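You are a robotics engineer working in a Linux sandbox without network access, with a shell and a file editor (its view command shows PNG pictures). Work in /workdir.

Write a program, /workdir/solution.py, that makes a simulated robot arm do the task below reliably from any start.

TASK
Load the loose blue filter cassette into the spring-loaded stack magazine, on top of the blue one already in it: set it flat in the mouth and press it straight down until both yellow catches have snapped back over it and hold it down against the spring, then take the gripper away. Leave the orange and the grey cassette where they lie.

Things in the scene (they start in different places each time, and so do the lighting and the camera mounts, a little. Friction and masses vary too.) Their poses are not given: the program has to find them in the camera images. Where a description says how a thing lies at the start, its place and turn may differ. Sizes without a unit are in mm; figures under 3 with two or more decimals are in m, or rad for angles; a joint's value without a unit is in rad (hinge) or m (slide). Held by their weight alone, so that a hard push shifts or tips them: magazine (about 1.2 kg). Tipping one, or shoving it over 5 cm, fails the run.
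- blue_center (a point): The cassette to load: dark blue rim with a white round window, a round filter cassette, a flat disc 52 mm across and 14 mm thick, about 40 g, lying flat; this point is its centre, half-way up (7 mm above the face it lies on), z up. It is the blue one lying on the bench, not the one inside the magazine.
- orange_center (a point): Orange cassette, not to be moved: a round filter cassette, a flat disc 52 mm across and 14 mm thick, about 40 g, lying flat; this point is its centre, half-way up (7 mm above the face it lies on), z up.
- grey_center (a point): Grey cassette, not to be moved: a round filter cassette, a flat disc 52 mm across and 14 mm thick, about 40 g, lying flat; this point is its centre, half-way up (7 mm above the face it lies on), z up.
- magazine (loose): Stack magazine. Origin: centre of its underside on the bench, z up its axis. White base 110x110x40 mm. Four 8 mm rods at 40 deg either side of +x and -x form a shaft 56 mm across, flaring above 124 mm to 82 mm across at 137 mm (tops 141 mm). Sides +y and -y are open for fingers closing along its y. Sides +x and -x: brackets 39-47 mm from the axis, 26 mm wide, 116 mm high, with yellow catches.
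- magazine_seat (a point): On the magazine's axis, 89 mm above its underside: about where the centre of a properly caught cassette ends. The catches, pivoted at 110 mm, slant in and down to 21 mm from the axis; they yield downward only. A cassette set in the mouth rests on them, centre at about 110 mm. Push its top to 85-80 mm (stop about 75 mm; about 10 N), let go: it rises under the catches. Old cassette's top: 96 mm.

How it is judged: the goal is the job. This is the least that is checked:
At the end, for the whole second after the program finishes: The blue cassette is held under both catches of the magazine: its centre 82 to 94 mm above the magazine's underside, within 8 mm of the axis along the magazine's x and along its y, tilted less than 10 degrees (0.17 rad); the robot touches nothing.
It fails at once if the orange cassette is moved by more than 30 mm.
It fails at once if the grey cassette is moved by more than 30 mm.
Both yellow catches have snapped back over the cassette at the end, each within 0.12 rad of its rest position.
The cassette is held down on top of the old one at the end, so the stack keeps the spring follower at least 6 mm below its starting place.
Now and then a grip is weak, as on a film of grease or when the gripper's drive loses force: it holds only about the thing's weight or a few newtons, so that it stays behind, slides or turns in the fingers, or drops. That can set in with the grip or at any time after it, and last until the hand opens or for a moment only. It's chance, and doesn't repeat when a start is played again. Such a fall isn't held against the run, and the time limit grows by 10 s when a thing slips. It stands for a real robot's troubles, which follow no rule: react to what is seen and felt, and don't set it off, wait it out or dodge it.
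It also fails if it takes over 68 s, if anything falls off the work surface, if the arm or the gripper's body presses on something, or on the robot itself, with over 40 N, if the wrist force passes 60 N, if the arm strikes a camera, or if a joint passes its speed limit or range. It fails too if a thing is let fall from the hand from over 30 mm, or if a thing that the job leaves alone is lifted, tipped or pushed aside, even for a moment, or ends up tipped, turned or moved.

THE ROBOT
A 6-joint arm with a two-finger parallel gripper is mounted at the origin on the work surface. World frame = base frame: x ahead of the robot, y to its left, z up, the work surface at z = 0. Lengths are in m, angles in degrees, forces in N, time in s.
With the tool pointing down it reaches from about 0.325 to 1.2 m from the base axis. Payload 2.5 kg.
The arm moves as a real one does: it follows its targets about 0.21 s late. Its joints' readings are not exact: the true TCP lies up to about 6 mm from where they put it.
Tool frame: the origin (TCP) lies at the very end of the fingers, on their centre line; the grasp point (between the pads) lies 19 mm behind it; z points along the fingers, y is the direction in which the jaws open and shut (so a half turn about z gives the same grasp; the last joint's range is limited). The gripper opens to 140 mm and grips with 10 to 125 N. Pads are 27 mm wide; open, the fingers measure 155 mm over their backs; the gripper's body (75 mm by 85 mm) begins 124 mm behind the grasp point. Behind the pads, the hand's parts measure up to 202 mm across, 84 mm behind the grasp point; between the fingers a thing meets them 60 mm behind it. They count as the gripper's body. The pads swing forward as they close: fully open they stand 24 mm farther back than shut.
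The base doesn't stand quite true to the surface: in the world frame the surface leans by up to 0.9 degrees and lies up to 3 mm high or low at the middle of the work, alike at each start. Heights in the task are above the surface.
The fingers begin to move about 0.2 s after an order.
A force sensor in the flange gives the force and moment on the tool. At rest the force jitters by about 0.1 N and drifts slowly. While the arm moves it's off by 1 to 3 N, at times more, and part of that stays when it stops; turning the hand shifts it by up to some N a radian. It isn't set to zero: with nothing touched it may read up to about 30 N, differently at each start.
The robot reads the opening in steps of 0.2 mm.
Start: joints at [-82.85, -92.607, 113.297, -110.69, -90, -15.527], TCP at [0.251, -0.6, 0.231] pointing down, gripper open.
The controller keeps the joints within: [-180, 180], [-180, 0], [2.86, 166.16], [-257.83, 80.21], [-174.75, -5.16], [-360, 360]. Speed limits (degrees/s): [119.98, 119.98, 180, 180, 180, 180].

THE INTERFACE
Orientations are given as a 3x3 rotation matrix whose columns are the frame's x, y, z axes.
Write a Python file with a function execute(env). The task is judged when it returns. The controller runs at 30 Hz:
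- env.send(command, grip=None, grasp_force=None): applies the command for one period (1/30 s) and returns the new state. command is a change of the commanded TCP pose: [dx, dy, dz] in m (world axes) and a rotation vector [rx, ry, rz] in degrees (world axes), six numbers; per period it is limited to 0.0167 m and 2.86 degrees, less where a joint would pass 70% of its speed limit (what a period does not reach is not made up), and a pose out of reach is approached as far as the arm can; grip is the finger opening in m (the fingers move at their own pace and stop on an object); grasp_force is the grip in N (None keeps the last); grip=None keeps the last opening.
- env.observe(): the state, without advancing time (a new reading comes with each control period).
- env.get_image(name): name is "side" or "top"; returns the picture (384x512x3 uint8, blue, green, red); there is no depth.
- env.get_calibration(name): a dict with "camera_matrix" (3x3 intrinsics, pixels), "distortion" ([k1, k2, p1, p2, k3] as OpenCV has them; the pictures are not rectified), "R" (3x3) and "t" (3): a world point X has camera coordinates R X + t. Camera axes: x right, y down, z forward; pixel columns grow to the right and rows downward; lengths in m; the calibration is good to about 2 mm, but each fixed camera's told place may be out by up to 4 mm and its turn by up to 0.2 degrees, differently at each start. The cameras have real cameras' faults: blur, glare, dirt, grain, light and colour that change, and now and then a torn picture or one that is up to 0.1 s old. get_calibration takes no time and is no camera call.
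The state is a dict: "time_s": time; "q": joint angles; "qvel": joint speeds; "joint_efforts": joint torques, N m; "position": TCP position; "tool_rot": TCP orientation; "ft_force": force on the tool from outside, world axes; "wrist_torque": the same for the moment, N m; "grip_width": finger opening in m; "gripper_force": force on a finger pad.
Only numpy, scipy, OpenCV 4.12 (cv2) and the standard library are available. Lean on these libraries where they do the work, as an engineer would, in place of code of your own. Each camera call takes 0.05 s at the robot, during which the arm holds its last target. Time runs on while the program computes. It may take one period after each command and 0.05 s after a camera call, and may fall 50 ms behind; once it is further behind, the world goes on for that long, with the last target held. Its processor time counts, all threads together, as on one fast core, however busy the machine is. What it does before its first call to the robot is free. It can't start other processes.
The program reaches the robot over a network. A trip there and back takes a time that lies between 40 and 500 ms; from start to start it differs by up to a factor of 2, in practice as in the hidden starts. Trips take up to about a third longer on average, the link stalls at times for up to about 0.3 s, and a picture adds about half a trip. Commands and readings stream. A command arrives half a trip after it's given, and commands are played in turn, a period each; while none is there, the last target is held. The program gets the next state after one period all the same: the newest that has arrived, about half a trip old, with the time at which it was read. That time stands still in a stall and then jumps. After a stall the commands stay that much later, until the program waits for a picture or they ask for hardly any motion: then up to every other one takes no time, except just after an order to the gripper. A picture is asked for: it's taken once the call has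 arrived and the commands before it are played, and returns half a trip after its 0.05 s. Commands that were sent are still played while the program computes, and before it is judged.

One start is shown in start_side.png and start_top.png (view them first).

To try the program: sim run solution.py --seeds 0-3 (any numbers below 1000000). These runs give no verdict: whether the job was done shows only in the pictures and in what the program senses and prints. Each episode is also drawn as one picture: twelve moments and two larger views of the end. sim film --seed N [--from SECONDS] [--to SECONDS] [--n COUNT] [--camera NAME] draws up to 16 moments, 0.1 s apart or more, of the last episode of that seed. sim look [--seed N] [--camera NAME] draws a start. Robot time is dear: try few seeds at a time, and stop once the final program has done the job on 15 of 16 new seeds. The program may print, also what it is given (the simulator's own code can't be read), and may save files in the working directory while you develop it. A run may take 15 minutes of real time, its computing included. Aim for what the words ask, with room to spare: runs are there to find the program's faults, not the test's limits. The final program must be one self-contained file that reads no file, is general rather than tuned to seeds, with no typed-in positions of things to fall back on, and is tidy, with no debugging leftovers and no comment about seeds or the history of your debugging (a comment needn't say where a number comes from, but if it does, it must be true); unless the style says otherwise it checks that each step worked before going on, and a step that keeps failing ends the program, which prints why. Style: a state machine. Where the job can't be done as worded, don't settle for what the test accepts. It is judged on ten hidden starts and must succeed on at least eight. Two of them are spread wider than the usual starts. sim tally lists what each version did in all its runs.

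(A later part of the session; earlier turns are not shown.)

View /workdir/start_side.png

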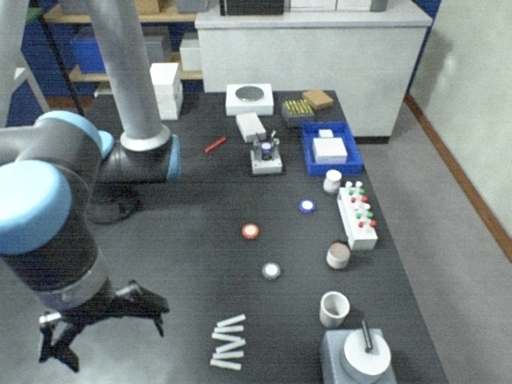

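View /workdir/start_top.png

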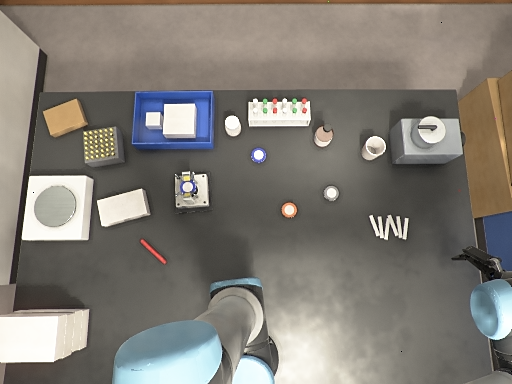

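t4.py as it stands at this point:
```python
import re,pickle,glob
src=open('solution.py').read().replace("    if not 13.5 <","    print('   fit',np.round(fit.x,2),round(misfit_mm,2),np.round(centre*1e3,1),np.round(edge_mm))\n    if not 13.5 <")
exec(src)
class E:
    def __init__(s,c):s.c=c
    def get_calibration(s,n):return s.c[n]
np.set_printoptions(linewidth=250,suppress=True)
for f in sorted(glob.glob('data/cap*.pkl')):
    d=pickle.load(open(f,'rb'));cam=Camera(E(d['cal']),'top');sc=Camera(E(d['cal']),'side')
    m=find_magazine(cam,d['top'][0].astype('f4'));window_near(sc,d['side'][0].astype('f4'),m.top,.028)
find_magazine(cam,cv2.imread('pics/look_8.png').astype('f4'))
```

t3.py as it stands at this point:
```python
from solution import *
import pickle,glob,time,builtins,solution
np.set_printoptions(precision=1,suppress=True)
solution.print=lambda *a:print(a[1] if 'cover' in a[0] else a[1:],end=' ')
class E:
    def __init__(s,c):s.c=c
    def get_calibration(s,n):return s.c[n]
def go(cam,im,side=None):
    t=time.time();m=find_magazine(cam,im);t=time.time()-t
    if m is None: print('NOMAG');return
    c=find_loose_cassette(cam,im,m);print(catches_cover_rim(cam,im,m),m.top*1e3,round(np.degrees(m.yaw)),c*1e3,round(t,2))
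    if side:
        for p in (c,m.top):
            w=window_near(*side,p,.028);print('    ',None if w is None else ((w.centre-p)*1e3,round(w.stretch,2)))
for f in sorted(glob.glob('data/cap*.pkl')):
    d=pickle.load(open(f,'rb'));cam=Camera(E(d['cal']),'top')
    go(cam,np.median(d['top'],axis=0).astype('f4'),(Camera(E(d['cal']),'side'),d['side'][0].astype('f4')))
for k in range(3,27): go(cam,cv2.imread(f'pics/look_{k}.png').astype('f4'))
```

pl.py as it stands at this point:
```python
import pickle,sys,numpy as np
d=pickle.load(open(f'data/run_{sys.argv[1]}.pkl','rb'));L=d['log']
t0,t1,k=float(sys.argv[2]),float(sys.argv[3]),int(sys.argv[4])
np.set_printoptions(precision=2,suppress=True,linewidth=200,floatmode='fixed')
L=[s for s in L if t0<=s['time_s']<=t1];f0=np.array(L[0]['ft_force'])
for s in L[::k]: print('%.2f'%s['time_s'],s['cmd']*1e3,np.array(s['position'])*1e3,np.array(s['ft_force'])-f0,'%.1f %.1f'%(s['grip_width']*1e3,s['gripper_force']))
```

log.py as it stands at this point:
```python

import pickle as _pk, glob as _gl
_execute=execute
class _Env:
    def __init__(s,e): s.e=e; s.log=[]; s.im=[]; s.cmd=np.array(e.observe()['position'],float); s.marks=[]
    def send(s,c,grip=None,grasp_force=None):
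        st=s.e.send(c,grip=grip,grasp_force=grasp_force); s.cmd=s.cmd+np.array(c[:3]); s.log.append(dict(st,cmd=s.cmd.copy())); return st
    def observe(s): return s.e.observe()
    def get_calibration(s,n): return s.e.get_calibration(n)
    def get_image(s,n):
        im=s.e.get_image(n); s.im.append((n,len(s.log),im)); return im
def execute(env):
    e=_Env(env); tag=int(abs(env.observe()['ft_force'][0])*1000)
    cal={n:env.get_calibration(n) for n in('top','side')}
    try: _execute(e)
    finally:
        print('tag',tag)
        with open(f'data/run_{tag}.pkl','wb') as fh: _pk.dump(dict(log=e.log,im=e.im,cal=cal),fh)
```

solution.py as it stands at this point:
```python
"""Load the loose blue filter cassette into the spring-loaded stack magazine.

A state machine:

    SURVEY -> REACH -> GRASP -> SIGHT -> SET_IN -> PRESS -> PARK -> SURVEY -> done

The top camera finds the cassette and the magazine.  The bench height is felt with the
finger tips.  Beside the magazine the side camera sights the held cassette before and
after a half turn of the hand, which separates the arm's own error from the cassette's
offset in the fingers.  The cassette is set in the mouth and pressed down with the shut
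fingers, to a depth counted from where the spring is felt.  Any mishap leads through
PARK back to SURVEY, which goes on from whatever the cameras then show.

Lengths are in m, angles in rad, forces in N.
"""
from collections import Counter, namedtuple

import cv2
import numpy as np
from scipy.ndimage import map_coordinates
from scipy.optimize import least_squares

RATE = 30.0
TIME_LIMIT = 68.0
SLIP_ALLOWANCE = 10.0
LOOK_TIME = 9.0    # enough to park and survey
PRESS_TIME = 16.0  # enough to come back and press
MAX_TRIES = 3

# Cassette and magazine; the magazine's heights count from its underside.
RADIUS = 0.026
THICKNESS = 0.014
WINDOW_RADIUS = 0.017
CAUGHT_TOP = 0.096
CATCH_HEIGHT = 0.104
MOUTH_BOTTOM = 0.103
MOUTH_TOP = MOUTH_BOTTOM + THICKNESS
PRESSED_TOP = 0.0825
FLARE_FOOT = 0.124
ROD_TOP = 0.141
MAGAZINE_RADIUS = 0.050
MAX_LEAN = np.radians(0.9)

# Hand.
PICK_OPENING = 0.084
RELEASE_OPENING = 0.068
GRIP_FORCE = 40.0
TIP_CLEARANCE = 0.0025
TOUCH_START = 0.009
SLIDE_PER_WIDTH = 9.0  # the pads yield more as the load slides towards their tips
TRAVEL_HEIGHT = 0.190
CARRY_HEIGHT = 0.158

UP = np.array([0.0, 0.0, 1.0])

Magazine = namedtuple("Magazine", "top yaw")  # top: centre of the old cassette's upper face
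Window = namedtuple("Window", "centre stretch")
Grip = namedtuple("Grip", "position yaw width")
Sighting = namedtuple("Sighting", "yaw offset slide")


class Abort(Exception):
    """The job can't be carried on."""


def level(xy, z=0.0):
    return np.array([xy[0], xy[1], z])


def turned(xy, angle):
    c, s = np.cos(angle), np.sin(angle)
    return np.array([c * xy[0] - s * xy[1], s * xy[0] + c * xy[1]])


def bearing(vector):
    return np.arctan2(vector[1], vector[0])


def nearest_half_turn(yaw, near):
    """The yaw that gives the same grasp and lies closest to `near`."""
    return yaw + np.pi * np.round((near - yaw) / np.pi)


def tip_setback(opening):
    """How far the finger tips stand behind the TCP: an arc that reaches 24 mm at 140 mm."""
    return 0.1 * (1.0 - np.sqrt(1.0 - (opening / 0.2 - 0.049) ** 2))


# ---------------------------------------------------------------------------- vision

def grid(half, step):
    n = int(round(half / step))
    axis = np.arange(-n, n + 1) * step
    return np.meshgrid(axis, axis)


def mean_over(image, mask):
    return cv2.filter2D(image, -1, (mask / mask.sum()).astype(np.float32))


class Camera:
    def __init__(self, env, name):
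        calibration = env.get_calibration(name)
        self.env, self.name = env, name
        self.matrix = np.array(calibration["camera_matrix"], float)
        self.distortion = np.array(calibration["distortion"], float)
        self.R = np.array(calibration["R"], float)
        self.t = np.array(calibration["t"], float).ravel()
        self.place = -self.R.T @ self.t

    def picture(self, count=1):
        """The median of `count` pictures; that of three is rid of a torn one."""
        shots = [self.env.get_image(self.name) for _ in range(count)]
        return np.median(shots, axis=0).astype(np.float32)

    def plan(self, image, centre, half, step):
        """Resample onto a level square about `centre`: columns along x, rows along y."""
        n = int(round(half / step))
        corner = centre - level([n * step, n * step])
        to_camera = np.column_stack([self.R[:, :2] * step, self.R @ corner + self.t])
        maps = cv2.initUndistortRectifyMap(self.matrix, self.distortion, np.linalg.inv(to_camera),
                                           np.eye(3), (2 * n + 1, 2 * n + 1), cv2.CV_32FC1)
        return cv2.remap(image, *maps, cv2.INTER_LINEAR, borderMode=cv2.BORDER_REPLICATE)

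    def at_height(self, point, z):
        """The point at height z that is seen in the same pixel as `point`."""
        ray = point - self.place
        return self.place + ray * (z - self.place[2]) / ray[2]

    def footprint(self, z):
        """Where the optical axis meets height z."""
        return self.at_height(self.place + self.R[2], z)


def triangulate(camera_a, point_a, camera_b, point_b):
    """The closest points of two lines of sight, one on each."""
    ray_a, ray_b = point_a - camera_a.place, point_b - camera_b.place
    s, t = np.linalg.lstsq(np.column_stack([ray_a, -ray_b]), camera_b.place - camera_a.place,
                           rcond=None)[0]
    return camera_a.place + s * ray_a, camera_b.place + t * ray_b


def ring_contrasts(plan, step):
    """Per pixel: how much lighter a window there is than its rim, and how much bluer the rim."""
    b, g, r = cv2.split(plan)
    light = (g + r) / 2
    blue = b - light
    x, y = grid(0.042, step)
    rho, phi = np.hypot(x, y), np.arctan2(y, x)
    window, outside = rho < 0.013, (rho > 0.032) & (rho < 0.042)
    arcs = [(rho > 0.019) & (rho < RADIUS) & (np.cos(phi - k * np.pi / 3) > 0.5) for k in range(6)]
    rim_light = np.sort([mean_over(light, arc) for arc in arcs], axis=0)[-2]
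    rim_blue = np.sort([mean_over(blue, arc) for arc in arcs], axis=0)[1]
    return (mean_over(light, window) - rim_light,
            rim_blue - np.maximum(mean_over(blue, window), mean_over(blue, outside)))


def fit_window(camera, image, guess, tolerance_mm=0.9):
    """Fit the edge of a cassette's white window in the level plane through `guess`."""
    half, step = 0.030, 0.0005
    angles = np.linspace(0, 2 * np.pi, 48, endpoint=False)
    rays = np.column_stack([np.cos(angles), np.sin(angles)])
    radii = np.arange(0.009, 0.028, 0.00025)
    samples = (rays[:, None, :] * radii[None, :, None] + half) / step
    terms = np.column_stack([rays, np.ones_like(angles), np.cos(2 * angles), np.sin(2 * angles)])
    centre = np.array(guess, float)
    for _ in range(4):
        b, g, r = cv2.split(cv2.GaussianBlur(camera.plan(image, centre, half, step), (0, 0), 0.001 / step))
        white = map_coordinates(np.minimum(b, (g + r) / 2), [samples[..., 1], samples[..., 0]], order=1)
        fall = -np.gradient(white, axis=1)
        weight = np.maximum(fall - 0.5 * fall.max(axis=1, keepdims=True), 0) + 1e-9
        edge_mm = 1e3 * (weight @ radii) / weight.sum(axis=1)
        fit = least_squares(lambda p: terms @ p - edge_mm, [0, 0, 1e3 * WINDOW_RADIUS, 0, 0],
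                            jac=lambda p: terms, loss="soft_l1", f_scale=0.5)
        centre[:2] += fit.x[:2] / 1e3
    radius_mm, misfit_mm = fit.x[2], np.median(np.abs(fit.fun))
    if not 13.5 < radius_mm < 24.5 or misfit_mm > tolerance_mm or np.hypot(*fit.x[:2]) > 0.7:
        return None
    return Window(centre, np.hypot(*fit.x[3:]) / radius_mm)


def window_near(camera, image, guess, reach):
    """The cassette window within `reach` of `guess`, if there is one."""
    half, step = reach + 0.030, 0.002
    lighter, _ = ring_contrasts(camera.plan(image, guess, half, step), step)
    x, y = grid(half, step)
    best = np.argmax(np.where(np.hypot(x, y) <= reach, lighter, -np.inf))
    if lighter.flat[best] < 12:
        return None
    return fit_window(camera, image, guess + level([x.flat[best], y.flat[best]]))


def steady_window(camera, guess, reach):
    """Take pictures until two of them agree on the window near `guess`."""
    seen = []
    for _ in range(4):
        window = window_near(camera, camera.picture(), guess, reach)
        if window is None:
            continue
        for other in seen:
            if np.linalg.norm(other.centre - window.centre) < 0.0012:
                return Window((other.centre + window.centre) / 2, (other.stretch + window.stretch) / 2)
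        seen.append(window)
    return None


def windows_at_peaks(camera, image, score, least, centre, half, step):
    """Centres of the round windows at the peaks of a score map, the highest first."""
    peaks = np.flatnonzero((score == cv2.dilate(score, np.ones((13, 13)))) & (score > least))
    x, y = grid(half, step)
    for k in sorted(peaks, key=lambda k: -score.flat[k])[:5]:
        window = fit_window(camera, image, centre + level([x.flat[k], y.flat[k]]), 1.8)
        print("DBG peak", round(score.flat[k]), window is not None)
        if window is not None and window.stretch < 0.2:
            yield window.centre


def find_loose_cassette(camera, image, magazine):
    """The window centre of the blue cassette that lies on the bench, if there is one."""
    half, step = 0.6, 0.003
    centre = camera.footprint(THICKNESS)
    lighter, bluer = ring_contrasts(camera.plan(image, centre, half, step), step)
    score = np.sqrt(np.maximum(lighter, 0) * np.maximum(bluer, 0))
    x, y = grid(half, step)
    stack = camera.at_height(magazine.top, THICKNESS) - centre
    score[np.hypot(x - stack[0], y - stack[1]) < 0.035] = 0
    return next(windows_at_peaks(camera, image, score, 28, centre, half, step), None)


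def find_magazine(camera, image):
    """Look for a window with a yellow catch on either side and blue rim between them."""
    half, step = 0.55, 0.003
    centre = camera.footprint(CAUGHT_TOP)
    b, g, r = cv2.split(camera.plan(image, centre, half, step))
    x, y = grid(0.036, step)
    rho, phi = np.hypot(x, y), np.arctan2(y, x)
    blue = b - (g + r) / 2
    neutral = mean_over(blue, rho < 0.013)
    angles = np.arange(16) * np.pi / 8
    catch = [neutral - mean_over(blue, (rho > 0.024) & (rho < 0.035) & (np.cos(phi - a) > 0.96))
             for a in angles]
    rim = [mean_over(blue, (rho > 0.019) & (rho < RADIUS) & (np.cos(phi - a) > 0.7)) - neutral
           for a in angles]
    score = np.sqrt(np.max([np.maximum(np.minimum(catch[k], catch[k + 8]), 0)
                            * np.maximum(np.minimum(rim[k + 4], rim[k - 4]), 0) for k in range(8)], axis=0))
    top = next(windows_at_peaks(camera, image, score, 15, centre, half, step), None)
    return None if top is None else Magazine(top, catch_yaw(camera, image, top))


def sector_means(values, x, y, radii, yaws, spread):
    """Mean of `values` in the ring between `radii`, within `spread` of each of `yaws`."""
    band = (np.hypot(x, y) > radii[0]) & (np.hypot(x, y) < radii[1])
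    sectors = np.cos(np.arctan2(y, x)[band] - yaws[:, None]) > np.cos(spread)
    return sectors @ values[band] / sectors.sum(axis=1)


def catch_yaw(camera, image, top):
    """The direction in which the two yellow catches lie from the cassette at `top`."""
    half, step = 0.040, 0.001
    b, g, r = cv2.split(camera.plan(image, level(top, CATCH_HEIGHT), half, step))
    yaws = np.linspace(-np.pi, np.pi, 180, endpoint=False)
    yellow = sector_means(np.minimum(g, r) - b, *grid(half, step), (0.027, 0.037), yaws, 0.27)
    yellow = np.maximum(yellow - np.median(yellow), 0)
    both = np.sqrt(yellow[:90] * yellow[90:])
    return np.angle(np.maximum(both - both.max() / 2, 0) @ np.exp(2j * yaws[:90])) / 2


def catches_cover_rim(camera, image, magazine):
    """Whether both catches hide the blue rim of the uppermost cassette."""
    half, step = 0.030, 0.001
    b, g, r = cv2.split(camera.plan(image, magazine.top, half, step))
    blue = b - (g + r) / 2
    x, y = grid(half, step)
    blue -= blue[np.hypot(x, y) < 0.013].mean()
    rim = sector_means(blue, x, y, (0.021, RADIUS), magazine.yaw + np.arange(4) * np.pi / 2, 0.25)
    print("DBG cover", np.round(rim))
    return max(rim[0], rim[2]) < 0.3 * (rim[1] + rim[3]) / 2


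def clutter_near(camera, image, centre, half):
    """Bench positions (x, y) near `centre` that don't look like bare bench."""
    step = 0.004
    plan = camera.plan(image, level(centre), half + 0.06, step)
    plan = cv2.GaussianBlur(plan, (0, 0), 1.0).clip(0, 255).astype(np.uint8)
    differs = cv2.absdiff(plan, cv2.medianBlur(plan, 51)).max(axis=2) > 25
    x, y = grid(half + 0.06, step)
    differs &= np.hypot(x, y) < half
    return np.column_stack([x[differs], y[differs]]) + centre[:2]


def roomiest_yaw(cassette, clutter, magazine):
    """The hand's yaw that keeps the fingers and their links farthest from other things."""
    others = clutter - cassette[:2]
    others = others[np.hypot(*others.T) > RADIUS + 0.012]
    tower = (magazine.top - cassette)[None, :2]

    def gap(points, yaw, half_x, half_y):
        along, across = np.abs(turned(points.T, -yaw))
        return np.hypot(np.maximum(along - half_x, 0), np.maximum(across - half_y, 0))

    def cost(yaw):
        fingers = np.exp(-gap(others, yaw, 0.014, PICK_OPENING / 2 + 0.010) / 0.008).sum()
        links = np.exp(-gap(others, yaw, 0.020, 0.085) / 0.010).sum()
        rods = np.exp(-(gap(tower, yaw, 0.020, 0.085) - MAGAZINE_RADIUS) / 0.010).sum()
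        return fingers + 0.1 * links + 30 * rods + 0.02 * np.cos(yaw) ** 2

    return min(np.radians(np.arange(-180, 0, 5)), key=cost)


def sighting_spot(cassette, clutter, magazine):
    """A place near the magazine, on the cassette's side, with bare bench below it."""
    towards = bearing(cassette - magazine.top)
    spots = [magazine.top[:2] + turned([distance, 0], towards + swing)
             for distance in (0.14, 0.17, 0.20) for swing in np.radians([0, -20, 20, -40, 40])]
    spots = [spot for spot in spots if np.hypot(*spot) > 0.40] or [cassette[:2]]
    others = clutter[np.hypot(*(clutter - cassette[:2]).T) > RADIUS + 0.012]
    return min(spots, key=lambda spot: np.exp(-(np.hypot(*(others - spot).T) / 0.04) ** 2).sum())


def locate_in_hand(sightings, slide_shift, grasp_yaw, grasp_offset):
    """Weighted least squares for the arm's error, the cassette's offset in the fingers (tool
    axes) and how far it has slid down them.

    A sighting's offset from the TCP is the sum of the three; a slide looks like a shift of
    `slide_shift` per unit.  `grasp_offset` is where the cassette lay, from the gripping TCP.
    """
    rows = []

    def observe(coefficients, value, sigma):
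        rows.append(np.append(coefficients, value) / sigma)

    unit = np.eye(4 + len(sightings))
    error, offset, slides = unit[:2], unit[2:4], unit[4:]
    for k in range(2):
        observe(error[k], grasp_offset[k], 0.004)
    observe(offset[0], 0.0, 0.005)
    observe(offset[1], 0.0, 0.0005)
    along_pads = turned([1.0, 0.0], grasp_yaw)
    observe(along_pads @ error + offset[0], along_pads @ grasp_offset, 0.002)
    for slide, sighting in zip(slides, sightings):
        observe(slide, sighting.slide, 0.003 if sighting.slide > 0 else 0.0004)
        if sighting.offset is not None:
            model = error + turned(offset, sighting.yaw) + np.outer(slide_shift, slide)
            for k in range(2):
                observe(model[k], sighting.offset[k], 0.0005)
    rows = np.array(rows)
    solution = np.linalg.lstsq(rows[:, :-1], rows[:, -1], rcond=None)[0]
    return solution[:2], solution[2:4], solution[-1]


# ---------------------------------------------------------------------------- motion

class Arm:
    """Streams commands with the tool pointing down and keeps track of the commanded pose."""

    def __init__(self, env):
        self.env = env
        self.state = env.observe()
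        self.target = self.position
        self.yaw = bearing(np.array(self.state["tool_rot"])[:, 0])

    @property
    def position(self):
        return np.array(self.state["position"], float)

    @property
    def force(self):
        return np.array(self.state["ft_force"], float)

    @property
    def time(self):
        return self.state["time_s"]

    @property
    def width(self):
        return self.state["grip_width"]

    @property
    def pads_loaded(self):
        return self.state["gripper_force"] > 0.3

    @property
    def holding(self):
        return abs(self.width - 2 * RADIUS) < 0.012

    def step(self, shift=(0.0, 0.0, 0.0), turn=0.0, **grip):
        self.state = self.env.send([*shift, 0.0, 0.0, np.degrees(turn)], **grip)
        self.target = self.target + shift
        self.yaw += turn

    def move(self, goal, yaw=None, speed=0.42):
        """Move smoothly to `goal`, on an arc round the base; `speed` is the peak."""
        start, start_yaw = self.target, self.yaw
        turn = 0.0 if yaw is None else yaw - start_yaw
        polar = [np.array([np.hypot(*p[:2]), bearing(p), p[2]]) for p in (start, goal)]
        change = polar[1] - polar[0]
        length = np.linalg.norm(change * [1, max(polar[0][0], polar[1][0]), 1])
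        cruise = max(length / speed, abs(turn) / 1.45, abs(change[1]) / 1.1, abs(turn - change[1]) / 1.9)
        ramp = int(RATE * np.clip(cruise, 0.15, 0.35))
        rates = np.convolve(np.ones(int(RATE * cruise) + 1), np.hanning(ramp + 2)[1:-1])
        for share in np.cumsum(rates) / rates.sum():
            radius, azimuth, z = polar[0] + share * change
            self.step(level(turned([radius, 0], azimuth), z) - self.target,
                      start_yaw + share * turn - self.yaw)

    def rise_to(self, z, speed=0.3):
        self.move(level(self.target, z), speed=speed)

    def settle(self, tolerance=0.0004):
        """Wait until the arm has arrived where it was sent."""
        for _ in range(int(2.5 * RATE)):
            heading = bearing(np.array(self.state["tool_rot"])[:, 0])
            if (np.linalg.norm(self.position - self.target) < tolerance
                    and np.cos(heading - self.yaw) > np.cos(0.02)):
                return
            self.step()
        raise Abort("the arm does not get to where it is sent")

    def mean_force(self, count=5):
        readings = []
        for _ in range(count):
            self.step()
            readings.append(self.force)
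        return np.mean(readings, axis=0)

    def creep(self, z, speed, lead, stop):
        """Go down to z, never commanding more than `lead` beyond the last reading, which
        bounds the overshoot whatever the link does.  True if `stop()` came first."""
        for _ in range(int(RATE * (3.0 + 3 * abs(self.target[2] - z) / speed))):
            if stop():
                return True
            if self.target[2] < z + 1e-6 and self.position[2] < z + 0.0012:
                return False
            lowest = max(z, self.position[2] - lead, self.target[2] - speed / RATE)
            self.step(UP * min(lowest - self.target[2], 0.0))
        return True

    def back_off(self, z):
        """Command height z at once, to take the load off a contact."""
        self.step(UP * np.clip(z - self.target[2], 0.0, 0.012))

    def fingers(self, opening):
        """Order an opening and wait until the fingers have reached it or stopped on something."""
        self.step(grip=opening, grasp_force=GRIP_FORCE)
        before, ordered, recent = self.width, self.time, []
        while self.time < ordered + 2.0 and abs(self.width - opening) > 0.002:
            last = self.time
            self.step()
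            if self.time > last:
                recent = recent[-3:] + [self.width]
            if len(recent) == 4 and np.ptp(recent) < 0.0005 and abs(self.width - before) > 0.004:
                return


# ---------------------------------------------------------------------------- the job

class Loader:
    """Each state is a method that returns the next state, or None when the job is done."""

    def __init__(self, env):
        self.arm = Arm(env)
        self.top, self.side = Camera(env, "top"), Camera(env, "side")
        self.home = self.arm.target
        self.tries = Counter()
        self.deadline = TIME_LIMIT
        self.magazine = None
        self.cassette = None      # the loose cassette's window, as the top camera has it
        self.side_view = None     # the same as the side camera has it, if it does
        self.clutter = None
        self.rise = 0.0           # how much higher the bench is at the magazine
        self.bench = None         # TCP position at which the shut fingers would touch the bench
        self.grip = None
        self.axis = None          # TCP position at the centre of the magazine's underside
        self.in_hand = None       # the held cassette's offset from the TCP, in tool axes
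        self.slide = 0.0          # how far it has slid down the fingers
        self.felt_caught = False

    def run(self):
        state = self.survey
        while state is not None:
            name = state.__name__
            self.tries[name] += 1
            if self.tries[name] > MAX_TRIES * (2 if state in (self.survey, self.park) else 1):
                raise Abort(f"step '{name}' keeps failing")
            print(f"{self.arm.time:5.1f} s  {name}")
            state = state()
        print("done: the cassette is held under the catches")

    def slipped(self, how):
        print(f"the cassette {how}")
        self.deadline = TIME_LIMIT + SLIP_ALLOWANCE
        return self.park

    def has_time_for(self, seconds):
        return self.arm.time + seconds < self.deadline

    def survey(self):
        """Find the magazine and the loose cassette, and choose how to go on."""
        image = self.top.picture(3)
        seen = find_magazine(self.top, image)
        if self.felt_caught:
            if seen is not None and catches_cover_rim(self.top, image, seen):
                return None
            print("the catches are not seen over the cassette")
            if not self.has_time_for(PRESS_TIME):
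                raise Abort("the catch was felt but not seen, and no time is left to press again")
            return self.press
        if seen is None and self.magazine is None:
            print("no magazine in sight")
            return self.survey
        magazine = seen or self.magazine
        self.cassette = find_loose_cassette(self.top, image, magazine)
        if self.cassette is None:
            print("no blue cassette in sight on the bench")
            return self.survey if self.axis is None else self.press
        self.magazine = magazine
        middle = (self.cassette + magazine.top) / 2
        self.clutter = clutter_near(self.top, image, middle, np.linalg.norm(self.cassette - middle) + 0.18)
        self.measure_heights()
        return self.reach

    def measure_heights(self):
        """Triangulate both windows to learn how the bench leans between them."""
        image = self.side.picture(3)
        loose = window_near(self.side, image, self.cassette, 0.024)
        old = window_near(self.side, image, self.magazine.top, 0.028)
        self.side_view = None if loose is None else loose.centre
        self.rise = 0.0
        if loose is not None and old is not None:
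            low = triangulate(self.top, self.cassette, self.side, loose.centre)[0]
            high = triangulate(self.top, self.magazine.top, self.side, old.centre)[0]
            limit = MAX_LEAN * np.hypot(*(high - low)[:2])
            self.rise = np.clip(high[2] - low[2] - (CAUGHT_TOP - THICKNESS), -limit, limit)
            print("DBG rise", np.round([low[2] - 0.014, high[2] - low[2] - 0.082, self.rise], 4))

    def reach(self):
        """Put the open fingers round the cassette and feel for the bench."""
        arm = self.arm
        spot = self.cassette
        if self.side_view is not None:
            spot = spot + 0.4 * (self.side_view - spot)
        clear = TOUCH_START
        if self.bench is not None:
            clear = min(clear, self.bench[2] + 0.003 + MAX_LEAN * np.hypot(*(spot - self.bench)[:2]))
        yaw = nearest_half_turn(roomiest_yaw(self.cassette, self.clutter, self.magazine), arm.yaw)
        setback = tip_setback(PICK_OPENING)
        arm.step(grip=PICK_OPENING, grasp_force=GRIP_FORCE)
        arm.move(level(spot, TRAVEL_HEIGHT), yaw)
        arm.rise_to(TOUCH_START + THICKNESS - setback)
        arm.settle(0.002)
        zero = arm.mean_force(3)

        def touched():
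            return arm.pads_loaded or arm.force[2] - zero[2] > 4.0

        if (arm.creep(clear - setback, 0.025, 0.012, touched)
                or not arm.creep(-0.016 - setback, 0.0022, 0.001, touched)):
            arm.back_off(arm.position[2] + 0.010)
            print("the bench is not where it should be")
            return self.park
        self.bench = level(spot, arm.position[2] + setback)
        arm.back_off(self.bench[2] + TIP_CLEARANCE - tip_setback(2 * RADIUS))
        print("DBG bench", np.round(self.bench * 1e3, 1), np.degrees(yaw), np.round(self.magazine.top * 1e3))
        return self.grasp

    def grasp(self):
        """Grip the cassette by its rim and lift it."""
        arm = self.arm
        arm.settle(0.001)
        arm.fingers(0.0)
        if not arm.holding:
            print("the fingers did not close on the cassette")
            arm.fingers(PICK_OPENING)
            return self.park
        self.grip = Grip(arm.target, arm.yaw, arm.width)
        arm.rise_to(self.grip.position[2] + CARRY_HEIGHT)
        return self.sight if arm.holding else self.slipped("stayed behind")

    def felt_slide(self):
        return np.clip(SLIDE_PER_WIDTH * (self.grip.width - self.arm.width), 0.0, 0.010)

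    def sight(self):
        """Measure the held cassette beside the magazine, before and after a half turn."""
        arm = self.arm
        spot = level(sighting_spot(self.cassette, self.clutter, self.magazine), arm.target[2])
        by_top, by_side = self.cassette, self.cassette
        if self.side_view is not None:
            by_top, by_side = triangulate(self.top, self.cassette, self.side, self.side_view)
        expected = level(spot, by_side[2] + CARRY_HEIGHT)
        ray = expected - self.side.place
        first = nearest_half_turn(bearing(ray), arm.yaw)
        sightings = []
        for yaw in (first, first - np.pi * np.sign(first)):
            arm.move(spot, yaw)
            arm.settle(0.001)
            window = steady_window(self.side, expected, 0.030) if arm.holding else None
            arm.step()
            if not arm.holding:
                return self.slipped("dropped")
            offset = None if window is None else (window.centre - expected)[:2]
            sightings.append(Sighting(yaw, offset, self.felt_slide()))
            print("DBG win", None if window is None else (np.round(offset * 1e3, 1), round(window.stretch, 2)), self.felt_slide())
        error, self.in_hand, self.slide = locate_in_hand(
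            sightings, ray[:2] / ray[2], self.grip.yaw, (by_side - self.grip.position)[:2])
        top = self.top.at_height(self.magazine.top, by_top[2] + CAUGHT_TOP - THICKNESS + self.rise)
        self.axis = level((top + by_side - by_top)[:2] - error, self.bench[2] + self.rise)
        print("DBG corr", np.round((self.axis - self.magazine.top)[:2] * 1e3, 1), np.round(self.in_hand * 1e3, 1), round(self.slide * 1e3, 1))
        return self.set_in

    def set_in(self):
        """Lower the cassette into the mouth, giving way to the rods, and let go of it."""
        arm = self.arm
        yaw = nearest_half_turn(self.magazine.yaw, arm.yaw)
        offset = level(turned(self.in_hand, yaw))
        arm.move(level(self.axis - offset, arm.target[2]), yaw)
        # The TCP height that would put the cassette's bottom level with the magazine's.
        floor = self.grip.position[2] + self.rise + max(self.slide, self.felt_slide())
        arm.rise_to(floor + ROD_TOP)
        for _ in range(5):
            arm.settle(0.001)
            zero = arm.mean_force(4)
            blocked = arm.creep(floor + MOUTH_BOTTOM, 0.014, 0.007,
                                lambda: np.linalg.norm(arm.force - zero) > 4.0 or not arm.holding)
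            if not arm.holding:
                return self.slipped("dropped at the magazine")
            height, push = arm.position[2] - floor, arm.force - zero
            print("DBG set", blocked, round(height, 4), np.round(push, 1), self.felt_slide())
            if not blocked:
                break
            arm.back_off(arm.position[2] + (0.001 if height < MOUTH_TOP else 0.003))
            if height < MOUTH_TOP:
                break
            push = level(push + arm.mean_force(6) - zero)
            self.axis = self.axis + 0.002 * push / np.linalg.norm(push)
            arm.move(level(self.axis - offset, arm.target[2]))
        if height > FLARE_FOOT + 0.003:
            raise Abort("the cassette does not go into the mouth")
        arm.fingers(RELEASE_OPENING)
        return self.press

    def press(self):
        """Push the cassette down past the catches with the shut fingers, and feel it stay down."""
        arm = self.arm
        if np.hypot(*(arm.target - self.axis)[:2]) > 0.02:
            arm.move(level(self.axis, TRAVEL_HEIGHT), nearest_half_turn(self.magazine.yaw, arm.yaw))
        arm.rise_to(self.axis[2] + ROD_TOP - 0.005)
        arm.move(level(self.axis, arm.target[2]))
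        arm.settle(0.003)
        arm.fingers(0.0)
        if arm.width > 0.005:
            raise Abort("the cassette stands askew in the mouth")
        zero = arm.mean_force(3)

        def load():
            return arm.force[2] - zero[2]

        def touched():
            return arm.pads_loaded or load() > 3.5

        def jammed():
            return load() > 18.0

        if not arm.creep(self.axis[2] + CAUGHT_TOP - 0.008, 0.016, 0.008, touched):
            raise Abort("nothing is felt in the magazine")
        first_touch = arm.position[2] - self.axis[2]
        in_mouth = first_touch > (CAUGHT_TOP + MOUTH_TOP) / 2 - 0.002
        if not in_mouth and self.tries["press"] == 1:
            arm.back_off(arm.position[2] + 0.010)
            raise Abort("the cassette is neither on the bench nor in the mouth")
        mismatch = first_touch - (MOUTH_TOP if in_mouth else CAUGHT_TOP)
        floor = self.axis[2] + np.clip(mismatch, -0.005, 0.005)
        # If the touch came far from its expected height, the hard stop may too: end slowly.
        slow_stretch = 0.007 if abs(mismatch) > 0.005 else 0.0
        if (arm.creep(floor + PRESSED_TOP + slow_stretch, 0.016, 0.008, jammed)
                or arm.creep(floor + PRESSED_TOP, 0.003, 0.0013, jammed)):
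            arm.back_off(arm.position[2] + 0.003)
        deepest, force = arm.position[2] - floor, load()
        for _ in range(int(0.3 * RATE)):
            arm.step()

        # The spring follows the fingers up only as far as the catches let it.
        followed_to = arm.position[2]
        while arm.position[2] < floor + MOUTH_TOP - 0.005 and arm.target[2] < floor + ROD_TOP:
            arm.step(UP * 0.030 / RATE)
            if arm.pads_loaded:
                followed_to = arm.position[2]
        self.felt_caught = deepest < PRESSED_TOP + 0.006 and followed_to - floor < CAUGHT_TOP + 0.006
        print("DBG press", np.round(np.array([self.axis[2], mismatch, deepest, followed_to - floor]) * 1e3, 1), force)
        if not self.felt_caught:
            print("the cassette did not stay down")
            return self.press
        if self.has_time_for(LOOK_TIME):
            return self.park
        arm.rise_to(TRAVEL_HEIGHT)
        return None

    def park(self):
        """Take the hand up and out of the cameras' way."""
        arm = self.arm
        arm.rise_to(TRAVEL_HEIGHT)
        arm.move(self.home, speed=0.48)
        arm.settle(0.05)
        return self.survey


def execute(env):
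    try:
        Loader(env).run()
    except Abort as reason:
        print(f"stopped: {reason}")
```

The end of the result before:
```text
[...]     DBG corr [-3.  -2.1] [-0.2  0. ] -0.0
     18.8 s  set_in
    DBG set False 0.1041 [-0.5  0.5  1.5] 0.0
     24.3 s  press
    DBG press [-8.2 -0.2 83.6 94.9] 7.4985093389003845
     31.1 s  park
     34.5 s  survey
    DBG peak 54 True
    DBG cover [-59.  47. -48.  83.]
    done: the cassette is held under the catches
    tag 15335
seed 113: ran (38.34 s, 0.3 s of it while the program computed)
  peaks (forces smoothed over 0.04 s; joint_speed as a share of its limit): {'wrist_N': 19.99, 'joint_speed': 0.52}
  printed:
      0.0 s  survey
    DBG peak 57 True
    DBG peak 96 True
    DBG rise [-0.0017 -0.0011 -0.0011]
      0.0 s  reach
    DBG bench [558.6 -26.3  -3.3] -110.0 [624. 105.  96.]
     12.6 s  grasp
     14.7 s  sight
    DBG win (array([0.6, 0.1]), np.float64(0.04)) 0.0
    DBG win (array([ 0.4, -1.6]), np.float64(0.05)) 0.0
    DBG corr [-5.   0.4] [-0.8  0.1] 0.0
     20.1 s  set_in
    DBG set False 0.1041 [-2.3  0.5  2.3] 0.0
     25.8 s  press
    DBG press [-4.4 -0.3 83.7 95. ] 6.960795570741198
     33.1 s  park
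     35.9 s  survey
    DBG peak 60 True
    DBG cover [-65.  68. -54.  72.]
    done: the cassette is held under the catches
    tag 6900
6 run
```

```bash
cd /workdir; python3 - <<'E'
import numpy as np
B=np.array([[472,-124,-1.8],[686.7,-135.6,-1.2],[536.6,-277.1,.7],[538.6,12.6,-3.9],[583.5,-259,.5],[648.9,-81.6,-2.2],[574.7,19.6,-3.7],[446.6,-257.9,.2],[419.9,-88.4,-2.6],[476.9,-125.6,-1.7],[512.5,-168.6,-1.2],[558.6,-26.3,-3.3]])
M=np.array([[625,277,-7.2],[553,253,-7.3],[596,287,-7.6],[585,127,-4.7],[607,203,-6.0],[492,155,-6.3],[625,172,-6.1],[532,248,-7],[586,170,-5.6],[479,355,-8.4],[624,105,-4.7]])
A=np.vstack([np.c_[B[:,:2],np.ones(12),np.zeros(12)],np.c_[M[:,:2],np.ones(11),np.ones(11)]]);z=np.r_[B[:,2],M[:,2]]
p=np.linalg.lstsq(A,z,rcond=None)[0];print(p,np.round(A@p-z,1))
E
cat > t4.py <<'E'
import re,pickle,glob,sys
src=open('solution.py').read().replace("    if not 13.5 <","    print('   fit',np.round(fit.x,2),round(misfit_mm,2),np.round(centre*1e3,1))\n    if not 13.5 <")
exec(src)
class E:
    def __init__(s,c):s.c=c
    def get_calibration(s,n):return s.c[n]
np.set_printoptions(linewidth=250,suppress=True)
d=pickle.load(open(f'data/run_{sys.argv[1]}.pkl','rb'));L=d['log'];sc=Camera(E(d['cal']),'side');c=d['cal']['side'];out=[]
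for n,k,im in d['im']:
    if n=='side' and k>0:
        p=L[k-1]['cmd']+[0,0,.014];window_near(sc,im.astype('f4'),p,.03)
        uv=cv2.projectPoints(p[None],cv2.Rodrigues(np.array(c['R']))[0],np.array(c['t']),np.array(c['camera_matrix']),np.array(c['distortion']))[0].ravel()
        out.append(cv2.resize(cv2.getRectSubPix(im,(40,40),tuple(uv)),None,fx=7,fy=7,interpolation=cv2.INTER_CUBIC))
cv2.imwrite('c.png',np.hstack(out))
E
python3 t4.py 12038
```

View /workdir/c.png

```text
[ 2.14995691e-03 -1.51417497e-02 -4.74765485e+00  3.07660919e-01] [-0.1 -0.  -0.1  0.1 -0.1  0.1 -0.1 -0.1  0.1 -0.1  0.1  0.2 -0.1  0.2
  0.1 -0.4 -0.2  0.6  0.4 -0.1 -0.2 -0.4  0. ]
   fit [-0.01  0.   17.48 -0.08  0.03] 0.33 [465.2 -33.7 168.6]
   fit [-0.01 -0.   17.66  0.12  0.03] 0.46 [464.7 -34.1 168.6]
   fit [ 0.    0.   17.03  0.22  0.2 ] 0.51 [464.6 -44.4 168.6]
   fit [ 0.    0.   17.07  0.27  0.18] 0.43 [464.5 -44.4 168.6]
   fit [-0.    0.   17.07  0.25  0.22] 0.44 [464.6 -44.3 168.6]
   fit [-0.   -0.   17.06  0.27  0.2 ] 0.5 [464.5 -44.3 168.6]
```

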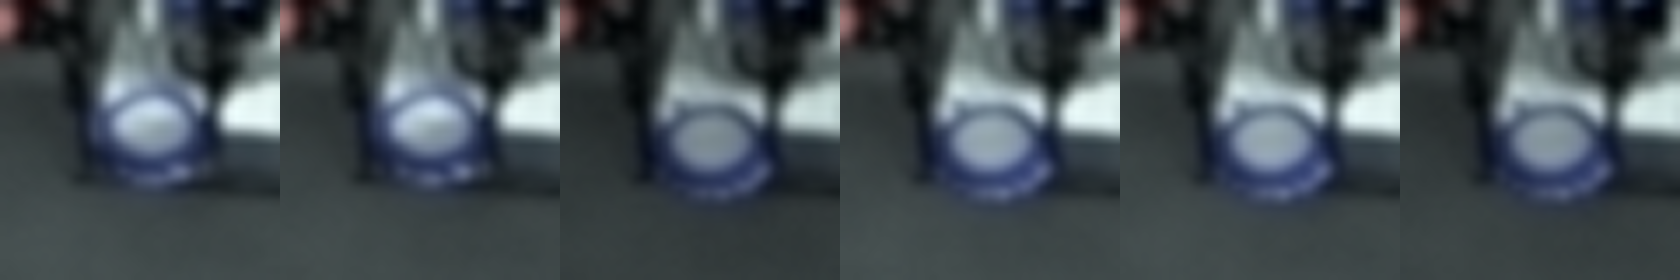

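```bash
cd /workdir; python3 - <<'E'
s=open('solution.py').read()
def rep(a,b):
    global s
    assert s.count(a)==1,a
    s=s.replace(a,b)
def between(a,b,new):
    global s
    i=s.index(a);j=s.index(b,i);s=s[:i]+new+s[j:]
rep("MAX_LEAN = np.radians(0.9)\n","""
# How the bench leans in the base frame, alike at each start: a plane fitted to finger touches.
BENCH_SLOPE = np.array([0.0021, -0.0151])
BENCH_AT_BASE = -0.0047
""")
rep("TOUCH_START = 0.009\n","TOUCH_RANGE = 0.007  # the bench is felt for from this far above where it is expected\n")
rep("def tip_setback",'''def bench_height(point):
    return BENCH_AT_BASE + BENCH_SLOPE @ point[:2]


def tip_setback''')
between("    def footprint","def ring_contrasts",'''    def above_bench(self, point, height):
        """The point `height` above the bench that is seen in the same pixel as `point`."""
        for _ in range(2):
            point = self.at_height(point, bench_height(point) + height)
        return point

    def footprint(self, z):
        """Where the optical axis meets height z."""
        return self.at_height(self.place + self.R[2], z)


''')
between("def window_near","def steady_window",'''def windows_at_peaks(camera, image, score, least, centre, step, tolerance_mm):
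    """The windows that can be fitted at the peaks of a square score map, the highest first."""
    peaks = np.flatnonzero((score == cv2.dilate(score, np.ones((9, 9)))) & (score > least))
    x, y = grid(len(score) // 2 * step, step)
    for k in sorted(peaks, key=lambda k: -score.flat[k])[:4]:
        peak = centre + level([x.flat[k], y.flat[k]])
        window = fit_window(camera, image, peak, tolerance_mm)
        if window is not None and np.linalg.norm(window - peak) < 0.008:
            yield window


def window_near(camera, image, guess, reach):
    """The centre of the cassette window within `reach` of `guess`, if there is one."""
    half, step = reach + 0.030, 0.002
    lighter, _ = ring_contrasts(camera.plan(image, guess, half, step), step)
    lighter[np.hypot(*grid(half, step)) > reach] = 0
    return next(windows_at_peaks(camera, image, lighter, 8, guess, step, 0.9), None)


''')
between("def steady_window","def find_loose",'''def steady_window(camera, guess, reach):
    """Take pictures until two of them agree on the window near `guess`."""
    seen = []
    for _ in range(4):
        window = window_near(camera, camera.picture(), guess, reach)
        if window is None:
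            continue
        for other in seen:
            if np.linalg.norm(other - window) < 0.0012:
                return (other + window) / 2
        seen.append(window)
    return None


''')
rep("tolerance_mm=0.9","tolerance_mm")
rep('''    """Fit the edge of a cassette's white window in the level plane through `guess`."""''','''    """The centre of a cassette's white window, from an oval fitted to its edge in the level
    plane through `guess`; None if what is there is not such a window."""''')
between("    radius_mm, misfit_mm","def windows_at",'''    radius_mm, misfit_mm = fit.x[2], np.median(np.abs(fit.fun))
    settled = np.hypot(*fit.x[:2]) < 0.7
    roundish = np.hypot(*fit.x[3:]) < 0.2 * radius_mm
    return centre if settled and roundish and 13.5 < radius_mm < 24.5 and misfit_mm < tolerance_mm else None


''')
rep('Window = namedtuple("Window", "centre stretch")\n','')
rep("    return next(windows_at_peaks(camera, image, score, 28, centre, half, step), None)","    window = next(windows_at_peaks(camera, image, score, 28, centre, step, 1.8), None)\n    return None if window is None else camera.above_bench(window, THICKNESS)")
rep("""    top = next(windows_at_peaks(camera, image, score, 15, centre, half, step), None)
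    return None if top is None else Magazine(top, catch_yaw(camera, image, top))""","""    window = next(windows_at_peaks(camera, image, score, 15, centre, step, 1.8), None)
    if window is None:
        return None
    top = camera.above_bench(window, CAUGHT_TOP)
    return Magazine(top, catch_yaw(camera, image, top))""")
rep("camera.plan(image, level(top, CATCH_HEIGHT), half, step)","camera.plan(image, top + UP * (CATCH_HEIGHT - CAUGHT_TOP), half, step)")
rep('Sighting = namedtuple("Sighting", "yaw offset slide")','Sighting = namedtuple("Sighting", "position yaw window slide")\nScene = namedtuple("Scene", "magazine cassette side_magazine side_cassette clutter")')
between("def locate_in_hand","# ---------------------------------------------------------------------------- motion",'''def align(top, side, scene, grip, sightings):
    """Fit all that both cameras saw, allowing for their mounting errors and the arm's own.

    Returns the magazine's axis (x, y) as the arm's readings have it, the held cassette's
    offset from the TCP in tool axes, and how far it has slid down the fingers.
    """
    camera_sigma = [0.002] * 3 + [np.radians(0.1)] * 3
    sigmas = [camera_sigma, camera_sigma, [0.003, 0.003, 0.001], [0.05] * 2, [0.05] * 2, [0.006, 0.0005],
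              [0.003 if sighting.slide > 0 else 0.0004 for sighting in sightings]]
    cuts = np.cumsum([len(sigma) for sigma in sigmas])[:-1]
    sigmas = np.concatenate(sigmas)
    felt_slides = np.array([sighting.slide for sighting in sightings])

    def residuals(scaled):
        top_error, side_error, arm_error, to_cassette, to_magazine, in_hand, slides = np.split(
            scaled * sigmas, cuts)
        cassette = scene.cassette + level(to_cassette)
        magazine = scene.magazine.top + level(to_magazine)
        views = [(top, top_error, cassette, scene.cassette, 0.0005),
                 (top, top_error, magazine, scene.magazine.top, 0.0007),
                 (side, side_error, cassette, scene.side_cassette, 0.0005),
                 (side, side_error, magazine, scene.side_magazine, np.array([0.0012, 0.003]))]
        for sighting, slide in zip(sightings, felt_slides + slides):
            height = cassette[2] + sighting.position[2] - grip.position[2] - slide
            held = level(sighting.position[:2] + turned(in_hand, sighting.yaw), height)
            views.append((side, side_error, held, sighting.window, 0.0005))
        # Closing the fingers does not move the cassette along the pads.
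        along_pads = turned((cassette - grip.position)[:2], -grip.yaw)[0]
        misses = [scaled, [(along_pads - in_hand[0]) / 0.002]]
        for camera, error, point, seen, sigma in views:
            if seen is not None:
                appears = point + arm_error + error[:3] + np.cross(error[3:], point - camera.place)
                misses.append((camera.at_height(appears, seen[2]) - seen)[:2] / sigma)
        return np.concatenate(misses)

    fit = least_squares(residuals, np.zeros(len(sigmas)), max_nfev=4)
    fit = least_squares(residuals, fit.x, loss="soft_l1", f_scale=1.5, max_nfev=8)
    print("DBG fit", np.round(fit.fun[len(sigmas):], 1))
    *_, to_magazine, in_hand, slides = np.split(fit.x * sigmas, cuts)
    return scene.magazine.top[:2] + to_magazine, in_hand, felt_slides[-1] + slides[-1]


''')
between("        self.magazine = None\n","        self.grip = None",'''        self.scene = None
        self.bench_error = 0.0    # how much higher than expected the bench was felt
''')
between("        if seen is None and self.magazine is None","    def reach",'''        if seen is None and self.scene is None:
            print("no magazine in sight")
            return self.survey
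        magazine = seen or self.scene.magazine
        cassette = find_loose_cassette(self.top, image, magazine)
        if cassette is None:
            print("no blue cassette in sight on the bench")
            return self.survey if self.axis is None else self.press
        middle = (cassette + magazine.top) / 2
        clutter = clutter_near(self.top, image, middle, np.linalg.norm(cassette - middle) + 0.18)
        image = self.side.picture(3)
        self.scene = Scene(magazine, cassette, window_near(self.side, image, magazine.top, 0.024),
                           window_near(self.side, image, cassette, 0.024), clutter)
        return self.reach

''')
between("        arm = self.arm\n        spot = self.cassette","        setback = tip_setback(PICK",'''        arm, scene = self.arm, self.scene
        spot = scene.cassette
        if scene.side_cassette is not None:
            spot = spot + 0.4 * (scene.side_cassette - spot)
        yaw = nearest_half_turn(roomiest_yaw(scene), arm.yaw)
''')
between("        setback = tip_setback(PICK","        arm.settle(0.002)",'''        contact = bench_height(spot) - tip_setback(PICK_OPENING)
        arm.step(grip=PICK_OPENING, grasp_force=GRIP_FORCE)
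        arm.move(level(spot, TRAVEL_HEIGHT), yaw)
        arm.rise_to(contact + THICKNESS + TOUCH_RANGE)
''')
between("        if (arm.creep(clear","        return self.grasp",'''        if (arm.creep(contact + TOUCH_RANGE, 0.020, 0.010, touched)
                or not arm.creep(contact - TOUCH_RANGE, 0.0022, 0.001, touched)):
            arm.back_off(arm.position[2] + 0.010)
            print("the bench is not where it should be")
            return self.park
        self.bench_error = arm.position[2] - contact
        arm.back_off(bench_height(spot) + self.bench_error + TIP_CLEARANCE - tip_setback(2 * RADIUS))
        print("DBG bench", np.round(spot * 1e3), round(self.bench_error * 1e3, 1), round(np.degrees(yaw)), np.round(scene.magazine.top * 1e3))
''')
between("        arm = self.arm\n        spot = level(sighting","        return self.set_in",'''        arm, scene = self.arm, self.scene
        spot = level(sighting_spot(scene), arm.target[2])
        lay_at = scene.cassette if scene.side_cassette is None else scene.side_cassette
        expected = lay_at + spot - self.grip.position
        first = nearest_half_turn(bearing(spot - self.side.place), arm.yaw)
        sightings = []
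        for yaw in (first, first - np.copysign(np.pi, first)):
            arm.move(spot, yaw)
            arm.settle(0.001)
            window = steady_window(self.side, expected, 0.028) if arm.holding else None
            arm.step()
            if not arm.holding:
                return self.slipped("dropped")
            if window is None:
                print("the held cassette is not made out; the rods will have to guide it")
            sightings.append(Sighting(spot, yaw, window, self.felt_slide()))
        axis, self.in_hand, self.slide = align(self.top, self.side, scene, self.grip, sightings)
        self.axis = level(axis, bench_height(axis) + self.bench_error)
        print("DBG corr", np.round((self.axis - scene.magazine.top)[:2] * 1e3, 1), np.round(self.in_hand * 1e3, 1), round(self.slide * 1e3, 1), self.felt_slide())
''')
s=s.replace("self.magazine.yaw","self.scene.magazine.yaw")
rep("        floor = self.grip.position[2] + self.rise + max(self.slide, self.felt_slide())","        floor = (self.grip.position[2] + bench_height(self.axis) - bench_height(self.grip.position)\n                 + max(self.slide, self.felt_slide()))")
between("def roomiest_yaw","    def gap",'''def other_things(scene):
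    """The clutter without the loose cassette itself."""
    return scene.clutter[np.hypot(*(scene.clutter - scene.cassette[:2]).T) > RADIUS + 0.012]


def roomiest_yaw(scene):
    """The hand's yaw that keeps the fingers and their links farthest from other things."""
    others = other_things(scene) - scene.cassette[:2]
    tower = (scene.magazine.top - scene.cassette)[None, :2]

''')
between("def sighting_spot","    return min(spots",'''def sighting_spot(scene):
    """A place near the magazine, on the cassette's side, with bare bench below it."""
    towards = bearing(scene.cassette - scene.magazine.top)
    spots = [scene.magazine.top[:2] + turned([distance, 0], towards + swing)
             for distance in (0.14, 0.17, 0.20) for swing in np.radians([0, -20, 20, -40, 40])]
    spots = [spot for spot in spots if np.hypot(*spot) > 0.40] or [scene.cassette[:2]]
    others = other_things(scene)
''')
open('solution.py','w').write(s)
E
cat > t5.py <<'E'
from solution import *
import pickle,glob,time,sys
np.set_printoptions(precision=1,suppress=True,linewidth=200)
class E:
    def __init__(s,c):s.c=c
    def get_calibration(s,n):return s.c[n]
for tag in sys.argv[1:]:
    d=pickle.load(open(f'data/run_{tag}.pkl','rb'));L=d['log'];top=Camera(E(d['cal']),'top');side=Camera(E(d['cal']),'side')
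    med=lambda n:np.median([im for m,k,im in d['im'] if k==0 and m==n],axis=0).astype('f4')
    m=find_magazine(top,med('top'));c=find_loose_cassette(top,med('top'),m)
    sc=Scene(m,c,window_near(side,med('side'),m.top,.024),window_near(side,med('side'),c,.024),None)
    yaw=lambda s:bearing(np.array(s['tool_rot'])[:,0])
    g=next(i for i,s in enumerate(L) if s['gripper_force']>35);grip=Grip(L[g]['cmd'],yaw(L[g]),L[g+5]['grip_width'])
    S=[]
    for k in sorted({k for n,k,_ in d['im'] if n=='side' and k>0}):
        im=[im for n,kk,im in d['im'] if kk==k][-1].astype('f4');p=L[k]['cmd']
        S.append(Sighting(p,yaw(L[k]),window_near(side,im,sc.side_cassette+p-grip.position,.028),max(0,9*(grip.width-L[k]['grip_width']))))
    t=time.time();ax,ih,sl=align(top,side,sc,grip,S);t=time.time()-t
    i=next(i for i in range(k,len(L)) if L[i]['cmd'][2]<.135);used=L[i]['cmd'][:2]
    j=next(i for i in range(k,len(L)) if L[i]['grip_width']>.06)
    new=ax-turned(ih,yaw(L[j]))
    print(tag,'new-used',(new-used)*1e3,'final-used',(L[j]['cmd'][:2]-used)*1e3,'inhand',ih*1e3,round(sl*1e3,1),[s.window is not None for s in S],sc.side_magazine is not None,round(t,2))
E
python3 t5.py 6629 1669 500 5877 14927 5252 12038 6514 9144 7570 15335 6900; sed -i "s/print('    ',None if w is None else .*/print('    ',None if w is None else (w-p)*1e3)/" t3.py; python3 t3.py | grep -c -E "NOMAG|None|False"
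```

```text
DBG fit [ 0.8  0.1 -0.1 -0.5  0.   0.   0.2  1.  -0.2 -0.2 -0.2 -0.1  0. ]
6629 new-used [ 2.6 -3.6] final-used [ 0.6 -1.9] inhand [2.2 0.1] 4.8 [True, True] True 0.16
DBG fit [-0.4  0.1 -0.3  0.   0.   0.   0.3 -0.  -0.1  0.1 -0.1 -0.3 -0. ]
1669 new-used [-0.9  2.2] final-used [0. 0.] inhand [-1.7  0.2] -0.0 [True, True] True 0.19
DBG fit [ 0.3  0.3  0.1 -0.6  0.  -0.3  0.   1.2 -0.  -0.2 -0.1 -0.   0. ]
500 new-used [-0.8  0.7] final-used [0. 0.] inhand [-1.1  0.1] 4.8 [True, True] True 0.16
DBG fit [ 0.6 -0.1  0.2  0.  -0.2  0.1 -0.  -0.1  0.8 -0.3 -0.1  0.1  0.1]
5877 new-used [-0.2 -0.6] final-used [0. 0.] inhand [-4.8  0.2] 0.0 [True, True] True 0.11
DBG fit [ 1.2  0.3 -0.  -0.4  0.1 -0.3  0.3  0.8 -0.3 -0.1 -0.2  0.1  0.1]
14927 new-used [-0.4  0.4] final-used [0. 0.] inhand [-4.1  0.1] 0.0 [True, True] True 0.21
DBG fit [ 0.7  0.  -0.4 -0.3  0.3  0.1  0.5  0.6 -1.9 -0.1 -0.1 -0.2 -0. ]
5252 new-used [1.3 3. ] final-used [-2.   2.1] inhand [ 4.  -0.1] -0.0 [True, True] True 0.17
DBG fit [ 0.2  0.   0.2 -0.   0.  -0.  -0.1  0.  -0.1 -0.2 -0.   0.1  0.1]
12038 new-used [-3.4  4.2] final-used [-1.9  0.6] inhand [-5.1  0.2] 0.0 [True, True] True 0.14
DBG fit [ 1.  -0.   0.3  0.  -0.   0.  -0.1 -0.1  0.2 -0.2 -0.2  0.1  0.1]
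6514 new-used [ 2.4 -1.5] final-used [ 1.3 -1.6] inhand [-6.3  0.1] 0.0 [True, True] True 0.12
DBG fit [ 1.5  0.2  0.   0.1 -0.  -0.2  0.2 -0.2  0.2 -0.  -0.3  0.   0. ]
9144 new-used [-0.3 -0.1] final-used [0. 0.] inhand [-4.6  0. ] 0.0 [True, True] True 0.16
DBG fit [ 0.3 -0.   0.1  0.1  0.1 -0.  -0.1 -0.1 -0.5 -0.1 -0.   0.   0.1]
7570 new-used [-0.1 -0.1] final-used [0. 0.] inhand [-7.6  0.1] 0.0 [True, True] True 0.12
DBG fit [ 1.9  0.2 -0.1 -0.4 -0.1 -0.1  0.4  0.7  0.3 -0.2 -0.3 -0.1 -0. ]
15335 new-used [-1.5  1. ] final-used [0. 0.] inhand [-0.6  0. ] 0.0 [True, True] True 0.19
DBG fit [ 0.3  0.1 -0.  -0.4  0.  -0.   0.1  0.7 -0.  -0.1 -0.1 -0.   0. ]
6900 new-used [0.2 0.2] final-used [0. 0.] inhand [-0.8  0.1] 0.0 [True, True] True 0.22
1
```

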